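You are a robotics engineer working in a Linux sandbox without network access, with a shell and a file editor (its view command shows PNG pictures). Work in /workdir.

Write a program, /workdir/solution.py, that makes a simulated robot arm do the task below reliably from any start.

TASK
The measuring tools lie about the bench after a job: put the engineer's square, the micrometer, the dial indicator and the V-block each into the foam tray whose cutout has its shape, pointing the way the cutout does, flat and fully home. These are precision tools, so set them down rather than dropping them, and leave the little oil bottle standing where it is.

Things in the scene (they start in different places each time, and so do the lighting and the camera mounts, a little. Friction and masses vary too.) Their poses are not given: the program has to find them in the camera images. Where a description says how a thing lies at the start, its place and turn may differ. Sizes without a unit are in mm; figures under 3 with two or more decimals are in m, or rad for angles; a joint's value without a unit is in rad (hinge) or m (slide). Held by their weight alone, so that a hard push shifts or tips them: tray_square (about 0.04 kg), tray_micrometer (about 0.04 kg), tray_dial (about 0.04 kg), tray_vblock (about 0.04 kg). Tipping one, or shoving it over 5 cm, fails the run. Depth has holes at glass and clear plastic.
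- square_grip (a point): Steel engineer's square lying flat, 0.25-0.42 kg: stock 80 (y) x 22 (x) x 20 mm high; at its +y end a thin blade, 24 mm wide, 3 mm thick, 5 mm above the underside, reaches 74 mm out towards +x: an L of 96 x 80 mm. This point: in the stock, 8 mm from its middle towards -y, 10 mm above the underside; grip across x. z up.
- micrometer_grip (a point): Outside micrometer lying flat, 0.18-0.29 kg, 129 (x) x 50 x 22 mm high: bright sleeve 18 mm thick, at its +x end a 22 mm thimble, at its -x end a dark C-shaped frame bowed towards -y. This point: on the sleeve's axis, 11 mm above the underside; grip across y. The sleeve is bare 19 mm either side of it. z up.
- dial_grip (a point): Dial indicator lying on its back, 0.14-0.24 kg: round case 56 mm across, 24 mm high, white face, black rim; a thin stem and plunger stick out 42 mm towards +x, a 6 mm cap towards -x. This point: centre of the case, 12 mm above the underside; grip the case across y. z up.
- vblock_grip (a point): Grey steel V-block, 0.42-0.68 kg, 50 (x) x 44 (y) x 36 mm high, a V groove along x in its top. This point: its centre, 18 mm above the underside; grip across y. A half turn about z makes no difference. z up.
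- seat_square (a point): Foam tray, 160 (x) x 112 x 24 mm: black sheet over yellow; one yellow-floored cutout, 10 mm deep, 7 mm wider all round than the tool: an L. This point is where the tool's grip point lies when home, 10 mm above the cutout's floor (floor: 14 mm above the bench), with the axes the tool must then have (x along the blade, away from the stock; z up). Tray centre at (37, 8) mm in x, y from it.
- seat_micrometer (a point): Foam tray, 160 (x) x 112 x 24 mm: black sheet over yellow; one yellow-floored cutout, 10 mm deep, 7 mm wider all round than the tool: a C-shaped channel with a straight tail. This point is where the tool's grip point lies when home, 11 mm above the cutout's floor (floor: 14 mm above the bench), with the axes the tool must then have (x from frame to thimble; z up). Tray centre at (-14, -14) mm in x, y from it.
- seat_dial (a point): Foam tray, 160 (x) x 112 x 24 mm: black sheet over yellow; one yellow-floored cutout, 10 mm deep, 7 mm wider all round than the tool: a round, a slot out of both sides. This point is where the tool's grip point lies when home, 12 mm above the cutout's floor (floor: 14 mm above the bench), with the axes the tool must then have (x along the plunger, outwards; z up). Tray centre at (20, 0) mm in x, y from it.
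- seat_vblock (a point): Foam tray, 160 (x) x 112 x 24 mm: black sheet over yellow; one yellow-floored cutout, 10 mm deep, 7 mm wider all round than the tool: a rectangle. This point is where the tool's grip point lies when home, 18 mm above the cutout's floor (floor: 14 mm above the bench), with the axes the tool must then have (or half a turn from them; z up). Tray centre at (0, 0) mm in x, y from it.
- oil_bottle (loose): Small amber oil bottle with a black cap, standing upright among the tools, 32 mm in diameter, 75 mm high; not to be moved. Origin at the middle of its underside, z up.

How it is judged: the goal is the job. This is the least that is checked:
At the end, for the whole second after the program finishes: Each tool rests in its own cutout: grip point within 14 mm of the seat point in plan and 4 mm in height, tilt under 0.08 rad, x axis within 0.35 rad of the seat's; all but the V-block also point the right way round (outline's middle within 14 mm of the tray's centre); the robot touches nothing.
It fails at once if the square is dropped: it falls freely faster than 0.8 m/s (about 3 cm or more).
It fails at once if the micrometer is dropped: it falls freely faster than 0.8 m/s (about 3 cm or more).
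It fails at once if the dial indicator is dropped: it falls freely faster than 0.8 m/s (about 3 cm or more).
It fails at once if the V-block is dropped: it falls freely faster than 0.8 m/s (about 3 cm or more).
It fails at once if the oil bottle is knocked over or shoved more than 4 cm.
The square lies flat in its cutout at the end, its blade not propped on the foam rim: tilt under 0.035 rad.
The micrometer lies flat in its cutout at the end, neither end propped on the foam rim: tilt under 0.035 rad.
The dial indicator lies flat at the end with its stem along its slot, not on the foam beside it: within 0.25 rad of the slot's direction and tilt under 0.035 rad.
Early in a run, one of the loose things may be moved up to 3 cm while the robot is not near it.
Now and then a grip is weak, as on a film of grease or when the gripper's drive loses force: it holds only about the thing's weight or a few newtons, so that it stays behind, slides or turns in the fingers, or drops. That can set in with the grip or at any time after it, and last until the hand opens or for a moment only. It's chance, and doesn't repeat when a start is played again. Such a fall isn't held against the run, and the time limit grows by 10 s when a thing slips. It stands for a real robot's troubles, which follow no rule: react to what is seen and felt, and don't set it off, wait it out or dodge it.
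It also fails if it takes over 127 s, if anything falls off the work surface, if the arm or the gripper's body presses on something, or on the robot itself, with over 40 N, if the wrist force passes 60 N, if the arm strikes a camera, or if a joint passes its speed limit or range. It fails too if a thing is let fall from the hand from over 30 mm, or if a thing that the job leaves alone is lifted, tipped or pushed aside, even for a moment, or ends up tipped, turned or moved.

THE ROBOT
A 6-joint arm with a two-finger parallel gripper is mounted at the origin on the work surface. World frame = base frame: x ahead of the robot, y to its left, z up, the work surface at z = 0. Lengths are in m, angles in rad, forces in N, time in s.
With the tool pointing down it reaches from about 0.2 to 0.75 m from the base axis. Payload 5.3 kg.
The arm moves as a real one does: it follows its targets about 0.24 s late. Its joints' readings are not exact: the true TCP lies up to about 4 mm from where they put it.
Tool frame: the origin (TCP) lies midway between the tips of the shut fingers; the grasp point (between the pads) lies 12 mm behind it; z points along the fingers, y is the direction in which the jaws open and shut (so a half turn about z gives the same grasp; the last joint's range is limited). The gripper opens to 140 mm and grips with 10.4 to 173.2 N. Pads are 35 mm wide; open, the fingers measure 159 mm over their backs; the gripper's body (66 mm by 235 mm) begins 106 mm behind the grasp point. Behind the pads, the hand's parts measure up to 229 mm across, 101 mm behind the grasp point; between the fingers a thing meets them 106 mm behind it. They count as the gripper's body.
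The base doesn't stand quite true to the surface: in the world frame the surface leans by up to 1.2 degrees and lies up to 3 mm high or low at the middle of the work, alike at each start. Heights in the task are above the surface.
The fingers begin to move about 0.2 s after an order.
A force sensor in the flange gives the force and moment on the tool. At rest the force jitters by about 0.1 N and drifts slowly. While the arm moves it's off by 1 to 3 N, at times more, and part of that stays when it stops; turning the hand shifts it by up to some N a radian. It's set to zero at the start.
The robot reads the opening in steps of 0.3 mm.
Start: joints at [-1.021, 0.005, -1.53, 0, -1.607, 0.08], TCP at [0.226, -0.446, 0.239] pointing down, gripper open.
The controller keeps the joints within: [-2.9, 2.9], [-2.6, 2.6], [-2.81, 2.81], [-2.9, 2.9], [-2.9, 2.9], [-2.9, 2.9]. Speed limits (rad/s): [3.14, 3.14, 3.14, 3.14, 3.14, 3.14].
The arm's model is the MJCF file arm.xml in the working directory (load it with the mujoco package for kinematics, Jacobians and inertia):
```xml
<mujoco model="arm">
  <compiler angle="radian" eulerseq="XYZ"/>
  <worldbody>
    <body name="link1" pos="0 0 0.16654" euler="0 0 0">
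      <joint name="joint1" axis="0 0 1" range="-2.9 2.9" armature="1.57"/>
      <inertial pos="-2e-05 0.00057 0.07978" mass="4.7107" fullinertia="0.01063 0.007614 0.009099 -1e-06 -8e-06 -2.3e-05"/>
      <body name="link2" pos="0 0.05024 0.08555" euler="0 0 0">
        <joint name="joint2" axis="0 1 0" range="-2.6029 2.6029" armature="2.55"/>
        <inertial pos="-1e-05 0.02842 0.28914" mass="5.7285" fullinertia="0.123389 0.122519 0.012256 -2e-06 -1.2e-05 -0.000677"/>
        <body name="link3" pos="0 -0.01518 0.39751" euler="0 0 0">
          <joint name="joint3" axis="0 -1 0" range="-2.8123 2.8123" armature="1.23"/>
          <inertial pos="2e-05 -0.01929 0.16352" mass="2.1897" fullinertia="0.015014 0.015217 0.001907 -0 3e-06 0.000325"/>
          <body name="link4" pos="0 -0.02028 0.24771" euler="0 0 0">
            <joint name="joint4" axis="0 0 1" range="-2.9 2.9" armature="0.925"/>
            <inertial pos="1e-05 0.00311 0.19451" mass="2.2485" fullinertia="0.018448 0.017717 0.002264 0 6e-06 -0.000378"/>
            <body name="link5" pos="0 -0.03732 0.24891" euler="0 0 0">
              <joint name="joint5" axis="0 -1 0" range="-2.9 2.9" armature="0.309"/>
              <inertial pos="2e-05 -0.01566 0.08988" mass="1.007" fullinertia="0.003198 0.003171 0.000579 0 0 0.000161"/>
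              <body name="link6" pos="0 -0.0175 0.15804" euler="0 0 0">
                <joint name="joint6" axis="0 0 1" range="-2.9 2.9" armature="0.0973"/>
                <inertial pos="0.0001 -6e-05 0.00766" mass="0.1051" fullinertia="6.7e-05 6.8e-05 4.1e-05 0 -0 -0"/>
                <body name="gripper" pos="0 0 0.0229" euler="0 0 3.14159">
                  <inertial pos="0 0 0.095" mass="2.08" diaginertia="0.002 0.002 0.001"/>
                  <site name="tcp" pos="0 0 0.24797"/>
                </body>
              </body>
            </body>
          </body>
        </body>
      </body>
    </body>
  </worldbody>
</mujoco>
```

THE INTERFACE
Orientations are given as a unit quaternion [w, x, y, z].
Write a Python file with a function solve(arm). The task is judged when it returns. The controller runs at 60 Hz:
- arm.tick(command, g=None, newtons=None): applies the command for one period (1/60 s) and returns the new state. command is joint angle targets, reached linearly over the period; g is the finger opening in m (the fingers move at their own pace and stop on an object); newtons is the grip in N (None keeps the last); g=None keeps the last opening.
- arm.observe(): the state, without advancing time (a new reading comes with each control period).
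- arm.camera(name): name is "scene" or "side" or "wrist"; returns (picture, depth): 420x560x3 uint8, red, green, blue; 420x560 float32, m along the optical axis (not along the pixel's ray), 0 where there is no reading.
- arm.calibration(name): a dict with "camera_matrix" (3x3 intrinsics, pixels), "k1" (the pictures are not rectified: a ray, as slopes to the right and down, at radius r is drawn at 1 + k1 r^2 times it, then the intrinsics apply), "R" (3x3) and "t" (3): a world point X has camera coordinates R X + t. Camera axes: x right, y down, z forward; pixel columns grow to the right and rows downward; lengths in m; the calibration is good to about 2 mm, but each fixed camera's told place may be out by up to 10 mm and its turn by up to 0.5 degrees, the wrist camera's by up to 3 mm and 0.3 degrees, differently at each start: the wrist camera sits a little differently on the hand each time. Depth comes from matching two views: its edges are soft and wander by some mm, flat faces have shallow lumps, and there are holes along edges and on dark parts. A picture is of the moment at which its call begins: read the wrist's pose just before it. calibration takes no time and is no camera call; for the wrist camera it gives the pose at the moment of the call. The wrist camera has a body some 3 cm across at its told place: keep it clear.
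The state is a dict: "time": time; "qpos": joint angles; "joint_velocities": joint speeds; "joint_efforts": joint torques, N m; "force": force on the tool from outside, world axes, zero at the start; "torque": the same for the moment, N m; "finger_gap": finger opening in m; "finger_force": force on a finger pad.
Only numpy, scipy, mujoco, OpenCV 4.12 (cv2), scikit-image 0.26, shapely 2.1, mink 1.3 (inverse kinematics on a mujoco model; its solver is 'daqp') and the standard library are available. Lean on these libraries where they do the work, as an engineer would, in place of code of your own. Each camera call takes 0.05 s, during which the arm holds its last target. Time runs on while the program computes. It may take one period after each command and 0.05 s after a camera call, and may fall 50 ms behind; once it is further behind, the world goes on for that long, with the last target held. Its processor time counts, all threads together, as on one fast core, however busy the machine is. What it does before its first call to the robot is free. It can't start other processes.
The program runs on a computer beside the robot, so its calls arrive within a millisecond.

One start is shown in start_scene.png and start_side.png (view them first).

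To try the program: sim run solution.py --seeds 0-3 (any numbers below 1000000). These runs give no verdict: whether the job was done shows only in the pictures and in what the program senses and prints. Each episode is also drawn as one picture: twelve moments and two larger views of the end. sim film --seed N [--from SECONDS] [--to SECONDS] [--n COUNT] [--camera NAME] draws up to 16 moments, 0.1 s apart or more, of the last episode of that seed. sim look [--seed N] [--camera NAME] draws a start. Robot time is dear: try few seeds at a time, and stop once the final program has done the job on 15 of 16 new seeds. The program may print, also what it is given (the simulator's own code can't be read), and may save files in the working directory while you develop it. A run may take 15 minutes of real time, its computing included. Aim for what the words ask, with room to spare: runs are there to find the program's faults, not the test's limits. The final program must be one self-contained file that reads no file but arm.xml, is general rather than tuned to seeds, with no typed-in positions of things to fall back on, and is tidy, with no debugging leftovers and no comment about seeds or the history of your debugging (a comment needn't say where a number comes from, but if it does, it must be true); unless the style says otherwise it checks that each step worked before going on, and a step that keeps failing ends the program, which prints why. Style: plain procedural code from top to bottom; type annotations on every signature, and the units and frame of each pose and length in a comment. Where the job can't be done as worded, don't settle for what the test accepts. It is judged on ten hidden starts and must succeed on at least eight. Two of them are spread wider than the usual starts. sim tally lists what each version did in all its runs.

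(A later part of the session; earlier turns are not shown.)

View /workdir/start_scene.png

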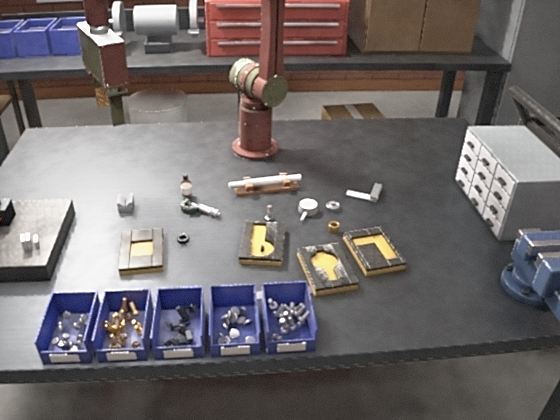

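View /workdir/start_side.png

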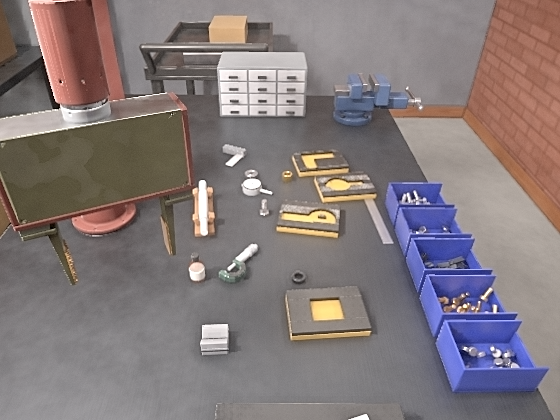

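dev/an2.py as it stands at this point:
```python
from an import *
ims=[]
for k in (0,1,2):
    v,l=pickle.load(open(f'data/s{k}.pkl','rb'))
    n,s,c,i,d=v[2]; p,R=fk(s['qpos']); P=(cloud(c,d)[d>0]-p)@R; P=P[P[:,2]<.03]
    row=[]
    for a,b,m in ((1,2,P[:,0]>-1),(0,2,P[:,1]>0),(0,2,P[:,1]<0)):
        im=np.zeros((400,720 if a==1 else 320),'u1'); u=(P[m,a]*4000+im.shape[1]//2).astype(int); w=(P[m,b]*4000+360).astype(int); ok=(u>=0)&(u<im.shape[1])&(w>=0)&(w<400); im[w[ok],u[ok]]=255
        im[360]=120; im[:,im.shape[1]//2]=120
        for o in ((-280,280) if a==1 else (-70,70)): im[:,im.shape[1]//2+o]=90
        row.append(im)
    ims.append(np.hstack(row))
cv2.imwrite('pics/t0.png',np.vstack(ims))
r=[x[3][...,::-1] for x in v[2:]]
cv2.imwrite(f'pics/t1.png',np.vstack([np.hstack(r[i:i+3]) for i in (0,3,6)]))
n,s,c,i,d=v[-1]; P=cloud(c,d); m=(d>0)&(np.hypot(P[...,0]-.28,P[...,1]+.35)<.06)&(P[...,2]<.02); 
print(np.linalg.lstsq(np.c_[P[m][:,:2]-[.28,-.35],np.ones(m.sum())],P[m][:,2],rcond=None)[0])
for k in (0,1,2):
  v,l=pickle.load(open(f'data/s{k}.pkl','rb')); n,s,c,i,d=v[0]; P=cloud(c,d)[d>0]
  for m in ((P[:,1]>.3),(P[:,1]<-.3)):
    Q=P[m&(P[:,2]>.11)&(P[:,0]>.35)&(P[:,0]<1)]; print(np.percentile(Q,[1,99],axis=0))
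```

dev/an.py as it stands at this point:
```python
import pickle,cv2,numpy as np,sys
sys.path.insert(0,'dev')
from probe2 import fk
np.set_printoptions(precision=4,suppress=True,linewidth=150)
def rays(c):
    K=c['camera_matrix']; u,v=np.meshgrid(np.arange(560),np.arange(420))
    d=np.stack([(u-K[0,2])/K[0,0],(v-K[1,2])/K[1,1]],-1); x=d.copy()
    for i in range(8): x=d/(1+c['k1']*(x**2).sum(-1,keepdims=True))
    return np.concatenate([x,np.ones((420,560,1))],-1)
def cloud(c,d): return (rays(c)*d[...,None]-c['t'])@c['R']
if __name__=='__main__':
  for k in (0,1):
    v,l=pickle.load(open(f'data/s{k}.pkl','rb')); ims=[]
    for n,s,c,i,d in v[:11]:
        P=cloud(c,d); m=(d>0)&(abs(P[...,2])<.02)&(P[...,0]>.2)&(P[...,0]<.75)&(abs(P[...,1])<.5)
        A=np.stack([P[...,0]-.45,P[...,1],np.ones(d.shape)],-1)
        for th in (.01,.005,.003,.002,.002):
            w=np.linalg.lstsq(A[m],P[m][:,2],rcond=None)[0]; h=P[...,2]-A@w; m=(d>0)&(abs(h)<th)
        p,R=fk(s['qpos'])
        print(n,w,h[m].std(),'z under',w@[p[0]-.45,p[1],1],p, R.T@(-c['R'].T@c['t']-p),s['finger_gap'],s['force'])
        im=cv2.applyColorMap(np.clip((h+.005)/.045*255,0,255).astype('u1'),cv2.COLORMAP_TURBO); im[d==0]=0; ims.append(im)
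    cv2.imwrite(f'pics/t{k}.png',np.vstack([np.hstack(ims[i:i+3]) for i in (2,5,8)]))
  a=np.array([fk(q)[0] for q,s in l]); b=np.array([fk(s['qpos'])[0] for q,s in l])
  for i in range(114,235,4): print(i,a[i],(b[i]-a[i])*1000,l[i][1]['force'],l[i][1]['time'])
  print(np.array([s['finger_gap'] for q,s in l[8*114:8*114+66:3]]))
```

```bash
cd /workdir; cat > solution.py <<'E'
"""Put the square, micrometer, dial indicator and V-block into their foam trays.

The wrist camera surveys the bench, and solid models of the tools and trays are fitted to
its depth pictures. Each tool is then looked at closely, gripped, carried low, lined up
with its cutout from one picture showing both, lowered until it touches, let go and checked.

Units: m, rad, N and s, unless a comment says mm. A pose is a 4x4 matrix. Frames:
  world  the robot's base frame.
  bench  the world frame levelled to the work surface, which is its plane z = 0.
  hand   at the TCP: x towards the wrist camera, y across the jaws, z up the fingers.
  tool   the task's axes for the tool, origin on the underside below the grip point.
  seat   a tray's own frame: where the tool frame lies when the tool is home.
"""
from dataclasses import dataclass, field
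from itertools import product
from typing import Any

import cv2
import mink
import mujoco
import numpy as np
from scipy import ndimage
from scipy.optimize import least_squares, linear_sum_assignment
from scipy.spatial.transform import Rotation

MM = 1e-3
PERIOD = 1 / 60                 # s, controller period
TRIES = 5                       # grips per tool before giving up

# The hand. Lengths in m, hand frame.
FULL_OPENING = 0.140
PAD_HALF_WIDTH = 0.0175         # along x
PAD_LENGTH = 0.063              # along z, from the tips
FINGER_THICKNESS = 0.010        # along y, at the tips
GRIP_FORCE = 60.0               # N
WRIST_RANGE = 2.85              # rad, the part of the last joint's range that is used
ARM_OFFSET = 0.040              # m, TCP's distance from the plane in which the arm bends
JOINT_SPEED = 2.6               # rad/s, cap on the joint targets

# Motion. Heights in m above the bench, speeds in m/s.
LOOK_HEIGHT = 0.11              # TCP height of the empty hand; clears the oil bottle
LOW_CARRY = 0.045               # least height of a carried tool's underside
FAST, CARRY, SLOW, CREEP = 0.45, 0.28, 0.12, 0.010
TOUCH_FORCE = 3.0               # N, rise in upward force that counts as touching down
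BUMP_FORCE = 15.0               # N, rise in upward force that stops any other move

# The trays, and the height map of the bench. Lengths in m.
FLOOR_HEIGHT = 0.014            # cutout floor above the bench
CUTOUT_DEPTH = 0.010
CELL = 0.003
MAP_CORNER = np.array([0.12, -0.60])    # bench x, y of cell (0, 0)
MAP_SIZE = (240, 400)                   # cells along bench x, y
SILHOUETTE_HEIGHT = 0.020               # heights are capped at this for the coarse search


class JobFailed(Exception):
    """A step kept failing; the message says which."""


@dataclass
class Solid:
    """A rigid thing's shape in its own (tool or seat) frame."""
    distance: np.ndarray        # m, signed distance to the surface on a 1 mm grid
    corner: np.ndarray          # m, position of the grid's first node
    top: np.ndarray             # m, n x 3 points on the upper surface, 1 mm apart in plan
    body: np.ndarray            # m, n x 3 sparse points throughout the solid


@dataclass
class Tool:
    """A tool, its tray, the ways to grip it, and where the two were last seen."""
    name: str
    solid: Solid
    tray: Solid
    grips: list[tuple[np.ndarray, float]]   # hand pose in the tool frame, width (m); best first
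    turns: tuple[float, ...] = (0.0,)       # rad, turns about z that make no difference
    pose: np.ndarray = field(default_factory=np.identity(4).copy)   # tool frame in bench frame
    seat: np.ndarray = field(default_factory=np.identity(4).copy)   # seat frame in bench frame


@dataclass
class View:
    """One wrist depth picture without the hand's own parts."""
    points: np.ndarray          # m, n x 3, bench frame
    height: np.ndarray          # m, each point's height over the surface as this picture sees it
    area: np.ndarray            # m^2, area that each point's pixel covers
    eye: np.ndarray             # m, camera position, bench frame
    hand: np.ndarray            # hand pose, bench frame


@dataclass
class Robot:
    """The arm and what is known about it and the bench."""
    arm: Any
    kinematics: mink.Configuration      # holds the joint targets last sent
    task: mink.FrameTask
    rays: np.ndarray            # rows x columns x 3, wrist pixel rays at unit depth, camera frame
    camera_shift: np.ndarray    # m, hand frame, correction to the wrist camera's told place
    bench: np.ndarray           # bench frame in the world frame
    heights: np.ndarray         # m above the bench per map cell, NaN where never seen


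# ---------------------------------------------------------------- poses

def planar(x: float, y: float, z: float, yaw: float = 0.0) -> np.ndarray:
    """Pose at x, y, z (m), turned by yaw (rad) about z, in the caller's frame."""
    c, s = np.cos(yaw), np.sin(yaw)
    return np.array([[c, -s, 0, x], [s, c, 0, y], [0, 0, 1, z], [0, 0, 0, 1.0]])


def spatial(position: np.ndarray, rotvec: np.ndarray) -> np.ndarray:
    """Pose from a position (m) and a rotation vector (rad), in the caller's frame."""
    pose = planar(*position)
    pose[:3, :3] = Rotation.from_rotvec(rotvec).as_matrix()
    return pose


def out_of(pose: np.ndarray, points: np.ndarray) -> np.ndarray:
    """Points (m) in the pose's own frame, taken to its parent frame."""
    return points @ pose[:3, :3].T + pose[:3, 3]


def into(pose: np.ndarray, points: np.ndarray) -> np.ndarray:
    """Points (m) in the pose's parent frame, taken to its own frame."""
    return (points - pose[:3, 3]) @ pose[:3, :3]


def yaw_of(pose: np.ndarray) -> float:
    """Turn (rad) about the parent frame's z that is left when the tilt is taken out."""
    return float(np.arctan2(pose[1, 0] - pose[0, 1], pose[0, 0] + pose[1, 1]))


def tilt_of(pose: np.ndarray) -> float:
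    """Angle (rad) between the pose's z and its parent frame's z."""
    return float(np.arccos(np.clip(pose[2, 2], -1, 1)))


def limit_tilt(pose: np.ndarray, limit: float) -> np.ndarray:
    """The pose, in the same frame, with its tilt cut down to at most limit (rad)."""
    level = planar(*pose[:3, 3], yaw_of(pose))
    tilt = Rotation.from_matrix(level[:3, :3].T @ pose[:3, :3]).as_rotvec()
    return level @ spatial(np.zeros(3), tilt * min(1.0, limit / (np.linalg.norm(tilt) + 1e-9)))


def at_height(pose: np.ndarray, z: float) -> np.ndarray:
    """The pose (bench frame) moved straight up or down to height z (m)."""
    return planar(0, 0, z - pose[2, 3]) @ pose


def wrap(angle: float) -> float:
    """The angle (rad) within half a turn of zero."""
    return (angle + np.pi) % (2 * np.pi) - np.pi


# ---------------------------------------------------------------- shapes
# All lengths in this section are in mm, in the tool or seat frame. Shapes are signed
# distances at the grid coordinates x, y, z: negative inside.

def between(u: np.ndarray, low: float, high: float) -> np.ndarray:
    """Signed distance (mm) of the coordinate u from the interval low..high."""
    return np.maximum(low - u, u - high)


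def overlap(a: np.ndarray, b: np.ndarray) -> np.ndarray:
    """Signed distance (mm) to the common part of two shapes that meet at right angles."""
    return np.minimum(np.maximum(a, b), 0) + np.hypot(np.maximum(a, 0), np.maximum(b, 0))


def union(*shapes: np.ndarray) -> np.ndarray:
    """Signed distance (mm) to the shapes taken together."""
    return np.min(np.broadcast_arrays(*shapes), axis=0)


def make_solid(distance: np.ndarray, corner: np.ndarray) -> Solid:
    """A Solid (m) from signed distances (mm) on a 1 mm grid that begins at corner (mm)."""
    inside = distance < 0
    i, j = np.nonzero(inside.any(axis=2))
    k = inside.shape[2] - 0.5 - inside[i, j, ::-1].argmax(axis=1)
    body = 3 * np.argwhere(inside[::3, ::3, ::3])
    return Solid(distance * MM, corner * MM, (np.c_[i, j, k] + corner) * MM, (body + corner) * MM)


def make_tools() -> list[Tool]:
    """The four tools in the order in which they are put away."""
    x, y, z = np.ogrid[-119.5:140, -94.5:90, -29.5:55]
    corner = np.array([x.min(), y.min(), z.min()])

    def rectangle(x0: float, x1: float, y0: float, y1: float) -> np.ndarray:
        return overlap(between(x, x0, x1), between(y, y0, y1))

    def prism(outline: np.ndarray, z0: float, z1: float) -> np.ndarray:
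        return overlap(outline, between(z, z0, z1))

    def rod(x0: float, x1: float, radius: float, height: float) -> np.ndarray:
        return overlap(np.hypot(y, z - height) - radius, between(x, x0, x1))

    def tray(centre_x: float, centre_y: float, cutout: np.ndarray) -> Solid:
        outline = rectangle(centre_x - 80, centre_x + 80, centre_y - 56, centre_y + 56)
        block = prism(outline, -FLOOR_HEIGHT / MM, CUTOUT_DEPTH / MM)
        return make_solid(np.maximum(block, -overlap(cutout, -z)), corner)

    def grip(dx: float, dy: float, tip: float, yaw: float, width: float) -> tuple[np.ndarray, float]:
        return planar(dx * MM, dy * MM, tip * MM, yaw), width * MM

    # The fingers are too thick for the cutouts, so their tips are held about as high above a
    # tool's underside as a cutout is deep.
    square = Tool(
        "square",
        make_solid(union(prism(rectangle(-11, 11, -32, 48), 0, 20),
                         prism(rectangle(0, 85, 24, 48), 5, 8)), corner),
        tray(37, 8, union(rectangle(-18, 18, -39, 55), rectangle(-18, 92, 17, 55))),
        [grip(0, dy, 11, np.pi / 2, 22) for dy in (4, -2, -8, -14)])

    bow = np.abs(np.hypot(x + 48.5, np.minimum(y + 9.5, 0)) - 24.5) - 5
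    micrometer = Tool(
        "micrometer",
        make_solid(union(prism(overlap(bow, y - 5), 2, 20.5), rod(-19, 20, 9, 11),
                         rod(19, 42, 11, 11), rod(40, 51, 6, 11),
                         rod(-50, -19, 3.5, 11), rod(-70, -61, 3.5, 11)), corner),
        tray(-14, -14, union(overlap(bow - 7, y - 12), rectangle(-80, 0, -11, 12),
                             rectangle(-24, 58, -18, 18))),
        [grip(0, 0, 9.5, 0, 18)])

    case = np.hypot(x, y) - 28
    dial = Tool(
        "dial indicator",
        make_solid(union(prism(case, 0, 24), rod(-34, 48, 4, 10), rod(40, 70, 3, 10)), corner),
        tray(20, 0, union(case - 7, rectangle(-41, 77, -11, 11))),
        [grip(0, 0, 11.5, yaw, 56) for yaw in (0, 0.25, -0.25, 0.5, -0.5, 0.75, -0.75)])

    groove = (z - 21.5 - np.abs(y)) / np.sqrt(2)
    vblock = Tool(
        "V-block",
        make_solid(np.maximum(prism(rectangle(-25, 25, -22, 22), 0, 36), groove), corner),
        tray(0, 0, rectangle(-32, 32, -29, 29)),
        [grip(0, 0, 12, 0, 44), grip(0, 0, 12, np.pi / 2, 50)],
        turns=(0.0, np.pi))
    return [vblock, dial, square, micrometer]


def distance_to(solid: Solid, pose: np.ndarray, points: np.ndarray) -> np.ndarray:
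    """Signed distance (m) of points (m) from the solid at pose, both in the bench frame."""
    nodes = (into(pose, points.reshape(-1, 3)) - solid.corner) / MM
    found = ndimage.map_coordinates(solid.distance, nodes.T, order=1, mode="nearest")
    return found.reshape(points.shape[:-1])


# ---------------------------------------------------------------- motion

HAND_TO_TCP = np.diag([1.0, -1.0, -1.0, 1.0])   # TCP frame in the hand frame, and the reverse


def hand_pose(robot: Robot, joints: np.ndarray) -> np.ndarray:
    """Hand pose (bench frame) at the joint angles (rad)."""
    model = robot.kinematics.model
    data = mujoco.MjData(model)
    data.qpos[:] = joints
    mujoco.mj_kinematics(model, data)
    tcp = planar(*data.site("tcp").xpos)
    tcp[:3, :3] = data.site("tcp").xmat.reshape(3, 3)
    return np.linalg.inv(robot.bench) @ tcp @ HAND_TO_TCP


def hand_target(robot: Robot) -> np.ndarray:
    """Hand pose (bench frame) that was last commanded."""
    return hand_pose(robot, robot.kinematics.q)


def hand_now(robot: Robot) -> np.ndarray:
    """Hand pose (bench frame) by the joints' readings."""
    return hand_pose(robot, robot.arm.observe()["qpos"])


def arm_heading(position: np.ndarray) -> float:
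    """The first joint's angle (rad) with the hand pointing down at position (m, bench frame)."""
    return float(np.arctan2(position[1], position[0]) + np.arcsin(ARM_OFFSET / np.hypot(*position[:2])))


def wrist_angle(hand: np.ndarray) -> float:
    """The last joint's angle (rad) at a hand pose (bench frame) that points about down."""
    return wrap(arm_heading(hand[:3, 3]) - yaw_of(hand))


def command(robot: Robot, hand: np.ndarray) -> dict:
    """Send the joint targets for a nearby hand pose (bench frame); return the new state."""
    before = robot.kinematics.q
    robot.task.set_target(mink.SE3.from_matrix(robot.bench @ hand @ HAND_TO_TCP))
    for _ in range(2):
        step = mink.solve_ik(robot.kinematics, [robot.task], 1.0, "daqp", damping=1e-5)
        robot.kinematics.integrate_inplace(step, 1.0)
    change = robot.kinematics.q - before
    ticks = int(np.abs(change).max() / (JOINT_SPEED * PERIOD)) + 1
    for i in range(1, ticks + 1):
        state = robot.arm.tick(before + change * i / ticks)
    return state


def settle(robot: Robot, tolerance: float = 0.001) -> None:
    """Wait, a second at most, until the joints are within tolerance (rad) of their targets."""
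    for _ in range(60):
        if np.abs(robot.arm.tick(robot.kinematics.q)["qpos"] - robot.kinematics.q).max() < tolerance:
            return


def route(start: np.ndarray, goal: np.ndarray, shares: np.ndarray, bow: float = 0.0) -> list[np.ndarray]:
    """Hand poses (bench frame) at shares (0..1) of the way, which bows to the left by bow (m)."""
    line = goal[:3, 3] - start[:3, 3]
    left = np.array([-line[1], line[0], 0]) / (np.hypot(*line[:2]) + 1e-9)
    tilts = [Rotation.from_matrix(planar(0, 0, 0, -yaw_of(end))[:3, :3] @ end[:3, :3]).as_rotvec()
             for end in (start, goal)]
    wrists = wrist_angle(start), wrist_angle(goal)
    poses = []
    for u in shares:
        position = start[:3, 3] + u * line + 4 * u * (1 - u) * bow * left
        yaw = arm_heading(position) - ((1 - u) * wrists[0] + u * wrists[1])
        poses.append(planar(*position, yaw) @ spatial(np.zeros(3), (1 - u) * tilts[0] + u * tilts[1]))
    return poses


def move(robot: Robot, goal: np.ndarray, speed: float, bow: float = 0.0, held_width: float = 0.0) -> bool:
    """Move the hand smoothly to goal (bench frame) at a mean speed (m/s), bowing by bow (m).

    Stops and returns False on a bump, or if the fingers close on where a thing of
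    held_width (m) should be.
    """
    start = hand_target(robot)
    length = np.hypot(np.linalg.norm(goal[:3, 3] - start[:3, 3]), 2.3 * bow)
    turn = max(abs(wrist_angle(goal) - wrist_angle(start)), 2 * abs(tilt_of(goal) - tilt_of(start)))
    ticks = int((0.3 + max(length / speed, turn / 1.6)) / PERIOD)
    u = np.arange(1, ticks + 1) / ticks
    rest = robot.arm.observe()["force"][2]
    for hand in route(start, goal, u ** 3 * (10 - 15 * u + 6 * u ** 2), bow):
        state = command(robot, hand)
        if state["force"][2] - rest > BUMP_FORCE:
            command(robot, planar(0, 0, 2 * MM) @ hand_now(robot))
            return False
        if not holds(state, held_width):
            return False
    return True


def touch_down(robot: Robot, lowest: float) -> bool:
    """Creep down until something is touched (True) or the TCP is at height lowest (m, bench frame)."""
    hand = hand_target(robot)
    forces = [robot.arm.tick(robot.kinematics.q)["force"][2] for _ in range(4)]
    z, lingered = hand[2, 3], 0
    while lingered < 18:
        z = max(z - CREEP * PERIOD, lowest)
        lingered += z == lowest
        forces.append(command(robot, at_height(hand, z))["force"][2])
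        if forces[-1] - np.median(forces[-45:]) > TOUCH_FORCE:
            command(robot, at_height(hand, hand_now(robot)[2, 3]))
            return True
    return False


def set_fingers(robot: Robot, opening: float) -> dict:
    """Order a finger opening (m), wait until the fingers have stopped, and return the state."""
    gaps = []
    for i in range(120):
        state = robot.arm.tick(robot.kinematics.q, opening, GRIP_FORCE)
        gaps.append(state["finger_gap"])
        if i > 20 and np.ptp(gaps[-6:]) < 0.4 * MM:
            break
    return state


def holds(state: dict, width: float) -> bool:
    """Whether the fingers stand far enough apart to have a thing of width (m) between them."""
    return bool(state["finger_gap"] > width - 6 * MM)


# ---------------------------------------------------------------- seeing

def pixel_rays(calibration: dict, shape: tuple[int, int]) -> np.ndarray:
    """Each pixel's ray at unit depth, camera frame, with the lens distortion taken out."""
    pixels = np.indices(shape)[::-1].reshape(2, -1).T.astype(float)
    lens = np.array([calibration["k1"], 0, 0, 0])
    slopes = cv2.undistortPoints(pixels[:, None], np.asarray(calibration["camera_matrix"]), lens)
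    return np.dstack([slopes.reshape(*shape, 2), np.ones(shape)])


def fit_plane(points: np.ndarray) -> np.ndarray:
    """a, b, c of the bench's plane z = a x + b y + c in the points' (m) nearly level frame."""
    terms = np.c_[points[:, :2], np.ones(len(points))]
    plane = np.array([0, 0, np.percentile(points[:, 2], 25)])
    for band in (0.010, 0.006, 0.004, 0.002, 0.002):
        near = np.abs(points[:, 2] - terms @ plane) < band
        plane = np.linalg.lstsq(terms[near], points[near, 2], rcond=None)[0]
    return plane


def wrist_picture(robot: Robot) -> tuple[np.ndarray, np.ndarray, np.ndarray, np.ndarray]:
    """Depth (m), each pixel's point and the camera's place (m, hand frame), hand pose (bench frame)."""
    hand = hand_now(robot)
    calibration = robot.arm.calibration("wrist")
    depth = robot.arm.camera("wrist")[1]
    world_to_camera = planar(*calibration["t"])
    world_to_camera[:3, :3] = calibration["R"]
    camera = planar(*robot.camera_shift) @ np.linalg.inv(world_to_camera @ robot.bench @ hand)
    return depth, out_of(camera, robot.rays * depth[..., None]), camera[:3, 3], hand


def measure_camera_shift(robot: Robot) -> np.ndarray:
    """Correction (m, hand frame) to the wrist camera's place, from how it sees the open pads."""
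    depth, points, _, _ = wrist_picture(robot)
    half_gap = robot.arm.observe()["finger_gap"] / 2
    x, y, z = points[depth > 0].T
    beside_pad = (z > 0.015) & (z < 0.050)
    on_face = beside_pad & (np.abs(x) < 0.010) & (np.abs(np.abs(y) - half_gap) < 0.007)
    middle = (np.median(y[on_face & (y > 0)]) + np.median(y[on_face & (y < 0)])) / 2
    behind_face = np.abs(y - middle) - half_gap
    on_edge = beside_pad & (np.abs(x - PAD_HALF_WIDTH) < 0.007) & (np.abs(behind_face - 0.006) < 0.003)
    on_end = (np.abs(x) < 0.010) & (np.abs(z - PAD_LENGTH) < 0.007) & (np.abs(behind_face - 0.0015) < 0.0006)
    shift = np.array([PAD_HALF_WIDTH - np.median(x[on_edge]), -middle, PAD_LENGTH - np.median(z[on_end])])
    if not np.linalg.norm(shift) < 0.008:
        raise JobFailed("the wrist camera does not see the finger pads where they should be")
    return shift


def take_view(robot: Robot) -> View:
    """Take a wrist depth picture and blank out the hand."""
    half_gap = robot.arm.observe()["finger_gap"] / 2
    depth, local, eye, hand = wrist_picture(robot)
    x, y, z = np.moveaxis(local, -1, 0)
    fingers = (np.abs(x) < PAD_HALF_WIDTH + 2 * MM) & (z > 0) & (np.abs(np.abs(y) - half_gap - 0.010) < 0.011)
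    own = ((depth > 0) & (fingers | (z > 0.055))).astype(np.uint8)
    own = cv2.dilate(cv2.medianBlur(own, 3), np.ones((9, 9), np.uint8))
    keep = (depth > 0) & (own == 0)
    points = out_of(hand, local[keep])
    plane = fit_plane(points[::23])
    pixel = robot.rays[0, 1, 0] - robot.rays[0, 0, 0]
    return View(points, points[:, 2] - points[:, :2] @ plane[:2] - plane[2],
                (depth[keep] * pixel) ** 2, out_of(hand, eye), hand)


def crop(view: View, centre: np.ndarray, radius: float) -> View:
    """The part of a view within radius (m) in plan of centre (m, bench frame)."""
    keep = np.hypot(*(view.points[:, :2] - centre[:2]).T) < radius
    return View(view.points[keep], view.height[keep], view.area[keep], view.eye, view.hand)


def cells_of(points: np.ndarray) -> tuple[np.ndarray, np.ndarray]:
    """Map cell indices of points (m, bench frame); those off the map go to its border."""
    cells = np.clip(np.rint((points[..., :2] - MAP_CORNER) / CELL), 0, np.array(MAP_SIZE) - 1).astype(int)
    return cells[..., 0], cells[..., 1]


def height_map(points: np.ndarray, height: np.ndarray) -> np.ndarray:
    """Mean height (m) per map cell of points (m, bench frame); NaN where there are none."""
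    index = np.ravel_multi_index(cells_of(points), MAP_SIZE)
    count = np.bincount(index, minlength=np.prod(MAP_SIZE))
    total = np.bincount(index, height, minlength=np.prod(MAP_SIZE))
    return (total / np.where(count > 0, count, np.nan)).reshape(MAP_SIZE)


def update_map(robot: Robot, view: View) -> None:
    """Overwrite the map with what a view shows."""
    seen = height_map(view.points, view.height)
    robot.heights = np.where(np.isnan(seen), robot.heights, seen)


def match_silhouette(heights: np.ndarray, solid: Solid, base: float, count: int) -> list[np.ndarray]:
    """The count best distinct level poses (bench frame, origin base m high) of a solid in a map."""
    rows, columns = (np.flatnonzero((heights > 0.005).any(axis=axis)) for axis in (1, 0))
    if not len(rows):
        return []
    middle = (solid.top.min(axis=0) + solid.top.max(axis=0)) / 2 * [1, 1, 0]
    reach = int(np.hypot(*(solid.top - middle)[:, :2].T).max() / CELL) + 4
    image = np.clip(np.nan_to_num(heights), 0, SILHOUETTE_HEIGHT).astype(np.float32)
    image = np.pad(image[rows[0]:rows[-1] + 1, columns[0]:columns[-1] + 1], reach)
    tops = np.minimum(solid.top[:, 2] + base, SILHOUETTE_HEIGHT) * (MM / CELL) ** 2
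    yaws = np.radians(np.arange(0, 360, 12))
    costs = []
    for yaw in yaws:
        cells = np.rint(out_of(planar(0, 0, 0, yaw), solid.top - middle)[:, :2] / CELL).astype(int) + reach
        template = np.zeros((2 * reach + 1,) * 2, np.float32)
        np.add.at(template, tuple(cells.T), tops)
        mask = cv2.dilate((template > 0).astype(np.float32), np.ones((7, 7), np.uint8))
        costs.append(cv2.matchTemplate(image, template, cv2.TM_SQDIFF, mask=mask))
    costs = np.array(costs)
    poses = []
    for _ in range(count):
        k, i, j = np.unravel_index(costs.argmin(), costs.shape)
        x, y = MAP_CORNER + CELL * np.array([rows[0] + i, columns[0] + j])
        poses.append(planar(x, y, base, yaws[k]) @ planar(*-middle))
        costs[np.arange(k - 3, k + 4) % len(yaws), max(i - 10, 0):i + 11, max(j - 10, 0):j + 11] = np.inf
    return poses


def nearest_approach(solid: Solid, pose: np.ndarray, eye: np.ndarray,
                     points: np.ndarray) -> tuple[np.ndarray, np.ndarray]:
    """Where each line of sight from eye to a point comes nearest to, or deepest into, the solid.

    Returns those places and their signed distances; all in m, bench frame. Judging lines of
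    sight, not points, keeps the smeared depth behind an edge from pulling a fit aside.
    """
    z = out_of(pose, solid.body[::5])[:, 2]
    levels = np.linspace(z.min() - 3 * MM, z.max() + 5 * MM, 12)
    shares = np.minimum((eye[2] - levels) / (eye[2] - points[:, 2:]), 1)
    samples = eye + shares[..., None] * (points - eye)[:, None]
    distances = distance_to(solid, pose, samples)
    best = np.arange(len(points)), distances.argmin(axis=1)
    return samples[best], distances[best]


def nudge(pose: np.ndarray, step: np.ndarray) -> np.ndarray:
    """The pose moved in its own frame by x, y, z, turn about z and optional turns about x, y.

    Shifts are in mm; turns are in mm of arc at a radius of 50 mm.
    """
    tilt = step[4:] if len(step) > 4 else (0, 0)
    return pose @ spatial(step[:3] * MM, np.array([*tilt, step[3]]) / 50)


def misfit(step: np.ndarray, solid: Solid, pose: np.ndarray, places: np.ndarray,
           background: np.ndarray) -> np.ndarray:
    """Residuals (mm) of places (m, bench frame) for a nudged pose; background need only stay outside."""
    distance = distance_to(solid, nudge(pose, step), places) / MM
    return np.r_[np.where(background, np.minimum(distance, 0), distance), 0.05 * step]


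def fit(solid: Solid, pose: np.ndarray, view: View, background: np.ndarray, tilting: bool,
        samples: int = 2500) -> tuple[np.ndarray, float]:
    """Refine a solid's pose (bench frame) against a view whose background points are flagged.

    The score is the share of the solid's plan area that the view confirms, less twice the
    share that it sees through.
    """
    sighted = view.eye + (view.points - view.eye) * np.minimum(
        (view.eye[2] - pose[2, 3]) / (view.eye[2] - view.points[:, 2:]), 1)
    near = np.flatnonzero(distance_to(solid, pose, sighted) < 0.016)
    if len(near) < 50:
        return pose, 0.0
    chosen = np.random.default_rng(0).permutation(near)[:samples]
    points, background = view.points[chosen], background[chosen]
    for gate in (16, 10, 6, 4, 3):      # mm
        places, distance = nearest_approach(solid, pose, view.eye, points)
        use = distance < gate * MM
        step = least_squares(misfit, np.zeros(6 if tilting else 4), loss="cauchy", f_scale=gate / 3,
                             x_scale=3.0, max_nfev=5, args=(solid, pose, places[use], background[use])).x
        pose = nudge(pose, step)
    distance = nearest_approach(solid, pose, view.eye, points)[1]
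    votes = 1.0 * ((np.abs(distance_to(solid, pose, points)) < 2 * MM) & ~background) - 2.0 * (distance < -2 * MM)
    return pose, float(votes @ view.area[chosen] * len(near) / len(chosen) / (len(solid.top) * MM ** 2))


def on_bench(view: View) -> np.ndarray:
    """Flags for the points of a view that belong to the work surface."""
    return view.height < 3 * MM


def on_solid(view: View, solid: Solid, pose: np.ndarray) -> np.ndarray:
    """Flags for the points of a view that belong to the solid at pose (bench frame)."""
    flags = np.hypot(*(view.points[:, :2] - pose[:2, 3]).T) < 0.15
    flags[flags] = distance_to(solid, pose, view.points[flags]) < 2.5 * MM
    return flags


def best_view(views: list[View], pose: np.ndarray) -> View:
    """The crop round pose (bench frame) from the view that shows most of it, fairly from above."""
    nearest = sorted(views, key=lambda view: np.hypot(*(view.eye - pose[:3, 3])[:2]))[:2]
    return max((crop(view, pose[:3, 3], 0.15) for view in nearest), key=lambda view: view.area.sum())


def find_trays(tools: list[Tool], heights: np.ndarray, views: list[View]) -> None:
    """Find the trays in the height map (m), tell them apart by their cutouts and set each seat."""
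    centres = [planar(*(tool.tray.top.min(axis=0) + tool.tray.top.max(axis=0))[:2] / 2, 0) for tool in tools]
    outlines: list[np.ndarray] = []     # tray centre poses, bench frame
    for seat in match_silhouette(heights, tools[0].tray, FLOOR_HEIGHT, 14):
        if all(np.linalg.norm(seat[:2, 3] - other[:2, 3]) > 0.09 for other in outlines):
            outlines.append(seat @ centres[0])
    found = {}
    for j, outline in enumerate(outlines[:5]):
        view = best_view(views, outline)
        for i, tool in enumerate(tools):
            starts = [outline @ planar(0, 0, 0, turn) @ np.linalg.inv(centres[i]) for turn in (0, np.pi)]
            found[i, j] = max((fit(tool.tray, start, view, on_bench(view), False, 700) for start in starts),
                              key=lambda result: result[1])
    scores = np.array([[found[i, j][1] for j in range(len(outlines[:5]))] for i in range(len(tools))])
    print(scores.round(2))
    for i, j in zip(*linear_sum_assignment(scores, maximize=True)):
        tools[i].seat = found[i, j][0]


def find_tools(tools: list[Tool], heights: np.ndarray, views: list[View]) -> None:
    """Find the tools lying on the bench in the height map (m) and set each pose."""
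    for tool in tools:
        results = []
        for start in match_silhouette(heights, tool.solid, 0.0, 6):
            view = best_view(views, start)
            pose, score = fit(tool.solid, start, view, on_bench(view), False, 600)
            results.append((pose, score if abs(pose[2, 3]) < 0.006 else 0.0))
        print(tool.name, [round(r[1], 2) for r in results])
        tool.pose, score = max(results, key=lambda result: result[1])
E
cat > dev/off.py <<'E'
import sys,pickle,time; sys.path.insert(0,'.')
from solution import *
import solution as S
np.set_printoptions(precision=4,suppress=True,linewidth=150)
class Fake:
    def set(s,v): s.v=v
    def observe(s): return s.v[1]
    def calibration(s,n): return s.v[2]
    def camera(s,n): return s.v[3],s.v[4]
def mk(v):
    a=Fake(); a.set(v); m=mujoco.MjModel.from_xml_path('arm.xml')
    r=Robot(a,mink.Configuration(m),None,pixel_rays(v[2],(420,560)),np.zeros(3),np.eye(4),np.full(MAP_SIZE,np.nan))
    r.camera_shift=measure_camera_shift(r); return r
def show(solid,pose,view):
    v=crop(view,pose[:3,3],.13); d=nearest_approach(solid,pose,v.eye,v.points)[1]; d=np.where(on_bench(v)&(d>0),np.nan,d)
    L=into(pose,v.points); im=np.zeros((400,640,3),'u1')
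    col=cv2.applyColorMap(np.clip(np.nan_to_num(d)/.004*127+128,0,255).astype('u1')[:,None],cv2.COLORMAP_JET)[:,0]; col[np.isnan(d)]=60
    for p,c in zip(L,col): cv2.circle(im,(int(300+p[0]*3000),int(200-p[1]*3000)),2,c.tolist(),-1)
    return im
if __name__=='__main__':
  t=time.time(); tools=make_tools(); print(time.time()-t)
  for k in (0,1,2):
    v,l=pickle.load(open(f'data/s{k}.pkl','rb')); r=mk(v[2]); print('shift',r.camera_shift)
    for j in (3,4): r.arm.set(v[j]); print(measure_camera_shift(r))
    a,b,c=fit_plane(take_view(r).points[::20]); r.bench=spatial([0,0,c],[b,-a,0])
    views=[]
    for x in v[2:10]:
        r.arm.set(x); t=time.time(); views.append(take_view(r)); update_map(r,views[-1])
    print('view',time.time()-t)
    t=time.time(); find_trays(tools,r.heights,views); print(time.time()-t); find_tools(tools,r.heights,views); print(time.time()-t)
    ims=[]
    for T in tools:
      for solid,pose in ((T.solid,T.pose),(T.tray,T.seat)):
        best=None
        for w in views:
            w=crop(w,pose[:3,3],.15); t=time.time(); p,s=fit(solid,pose,w,on_bench(w),True)
            if s>.6:
                print(T.name,solid is T.tray,p[:3,3]*1000,round(yaw_of(p),3),round(tilt_of(p),3),round(s,2),round(time.time()-t,3))
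                if best is None or s>best[0]: best=(s,p,w)
        ims.append(show(solid,best[1],best[2]) if best else np.zeros((400,640,3),'u1'))
    cv2.imwrite(f'pics/t{k}.png',np.vstack([np.hstack(ims[i:i+2]) for i in (0,2,4,6)]))
E
python dev/off.py
```

View /workdir/pics/t2.png

```text
1.274306297302246
shift [0.0016 0.0014 0.0008]
[ 0.0001 -0.      0.0001]
[-0.      0.      0.0002]
view 0.018743515014648438
[[0.6 ]
 [0.97]
 [0.48]
 [0.73]]
0.549508810043335
V-block [1.1, 1.1, 0.03, 0.03, 0.0, 0.0]
dial indicator [0.0, 0.0, 0.0, -0.22, 0.99, 0.85]
square [0.99, 0.16, 0.08, 0.0, 0.0, 0.0]
micrometer [1.01, 0.0, -0.19, 0.03, 0.0, -0.73]
2.185478448867798
V-block False [ 472.1938 -324.9714    2.0176] 2.849 0.009 1.04 0.086
V-block False [ 471.7079 -324.66      1.1402] 2.833 0.013 1.31 0.08
V-block False [ 471.9814 -325.9683    2.1577] 2.837 0.015 1.04 0.07
dial indicator False [382.5245 246.1892  -0.8608] 1.378 0.022 0.9 0.071
dial indicator False [383.5155 244.8032  -0.6695] 1.425 0.016 0.93 0.096
dial indicator False [384.1948 244.407    0.7874] 1.421 0.025 0.86 0.077
dial indicator True [524.4045 389.9268  12.532 ] 0.248 0.001 0.96 0.075
square False [493.997   15.0806   1.2346] -2.814 0.001 1.02 0.081
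square False [493.3893  15.6815   0.0552] -2.82 0.002 1.04 0.063
square False [492.9124  15.1494   0.4208] -2.809 0.003 1.07 0.064
square False [493.7844  14.4275   1.6496] -2.806 0.004 1.07 0.072
micrometer False [453.864  109.0621   0.5894] -1.932 0.05 0.87 0.077
micrometer False [453.1121 109.1462  -0.4401] -1.926 0.071 1.04 0.077
micrometer False [452.4142 110.3351  -2.0395] -1.925 0.091 1.13 0.077
micrometer False [453.266  108.9278  -0.4192] -1.925 0.08 1.07 0.115
shift [ 0.0012 -0.0016  0.001 ]
[-0.0001  0.0001 -0.0001]
[ 0.      0.     -0.0003]
view 0.01626110076904297
[[0.23 0.64]
 [0.36 1.01]
 [0.97 0.47]
 [0.5  0.79]]
0.8730514049530029
V-block [1.14, 1.14, 0.14, 0.14, 0.0, 0.0]
dial indicator [0.91, 0.85, 0.81, 0.78, 0.8, 0.75]
square [1.04, 0.31, 0.12, 0.0, 0.0, 0.0]
micrometer [0.97, -0.15, -0.25, -0.06, 0.0, 0.0]
2.5432181358337402
V-block False [458.8905 -64.135    0.1895] 2.167 0.011 0.91 0.071
V-block False [458.3885 -63.0965   0.0951] 2.168 0.016 1.04 0.08
V-block False [457.3925 -61.777   -0.3898] 2.165 0.015 1.26 0.076
V-block False [456.8258 -62.4656  -0.4088] 2.156 0.011 0.81 0.062
V-block False [457.591  -63.6316   0.3364] 2.163 0.006 1.06 0.178
dial indicator False [393.0964 199.5467   0.503 ] 0.557 0.017 0.95 0.071
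dial indicator False [393.3562 199.5322  -0.1793] 0.585 0.015 0.9 0.072
dial indicator False [392.5287 199.8206  -0.1522] 0.573 0.017 0.86 0.073
dial indicator False [393.5545 199.1968   0.6238] 0.578 0.019 0.9 0.078
dial indicator True [ 507.3333 -399.3126   15.0059] -0.112 0.003 0.97 0.082
square False [430.1433 375.525    0.0738] -2.825 0.006 0.84 0.089
square False [429.1228 376.2201  -0.4484] -2.824 0.004 0.98 0.079
square False [429.1784 375.8156  -0.5131] -2.818 0.005 0.96 0.106
square True [503.1323  86.6977  14.4174] -0.118 0.002 1.01 0.102
square True [502.8984  87.4308  13.8403] -0.118 0.001 0.97 0.093
micrometer False [ 436.8463 -244.6581    0.1747] 2.311 0.073 1.01 0.087
micrometer False [ 436.0955 -243.483     0.1896] 2.316 0.079 1.07 0.084
micrometer False [ 436.182  -243.895     0.4854] 2.317 0.065 1.12 0.094
micrometer False [ 436.246  -244.7032    0.4259] 2.309 0.088 1.11 0.097
shift [0.0026 0.001  0.0026]
[ 0.     -0.      0.0002]
[0.0001 0.     0.0002]
view 0.016065120697021484
[[0.92 0.32 0.28 0.44]
 [0.72 0.52 0.38 0.82]
 [0.47 0.33 0.93 0.32]
 [0.65 0.95 0.52 0.55]]
1.5482840538024902
V-block [0.0, 0.0, 0.0, 0.0, 1.18, 1.18]
dial indicator [0.87, 0.77, 0.78, 0.76, 0.74, 0.85]
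square [0.98, 0.05, 0.04, 0.39, 0.24, 0.0]
micrometer [0.96, -0.32, 0.0, -0.25, -0.5, -0.42]
3.2547245025634766
V-block False [ 575.9173 -205.3815   -1.3733] 0.209 0.038 0.81 0.078
V-block False [ 572.7344 -204.7179   -0.6547] 0.197 0.036 0.96 0.073
V-block False [ 573.7489 -204.0952   -0.4399] 0.196 0.014 1.19 0.089
V-block False [ 574.7337 -203.5436   -0.8582] 0.208 0.003 1.12 0.089
V-block True [602.2619 -35.6788  14.016 ] 0.188 0.002 0.94 0.087
V-block True [603.4347 -35.2633  13.7832] 0.192 0.001 0.97 0.097
dial indicator False [ 311.7138 -298.0148   -0.1401] -0.266 0.024 0.96 0.077
dial indicator False [ 309.8429 -298.0778    0.5626] -0.245 0.021 0.84 0.065
dial indicator True [658.4536 215.9806  14.0586] 0.088 0.001 0.79 0.104
dial indicator True [659.8484 216.5557  14.0774] 0.089 0.001 0.79 0.086
square False [454.8482 393.3891   0.4346] -3.139 0.004 1.05 0.072
square False [454.6413 394.0658   0.6357] 3.14 0.02 0.67 0.066
square True [ 520.4072 -336.1004   13.5048] -0.155 0.003 0.65 0.077
square True [ 519.4172 -334.7018   13.2333] -0.159 0.002 0.93 0.084
micrometer False [464.0231  63.6051  -0.7486] -0.222 0.094 1.07 0.083
micrometer False [461.0108  64.4634  -0.262 ] -0.218 0.075 1.22 0.076
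micrometer False [462.8432  65.2433  -0.3308] -0.237 0.044 0.7 0.068
micrometer True [472.7018 218.8062  14.0532] -3.006 0.002 0.96 0.085
micrometer True [470.806  218.5795  14.1598] -3.008 0.002 0.95 0.085
micrometer True [470.5877 219.1194  14.2527] -3.001 0.002 0.76 0.085
```

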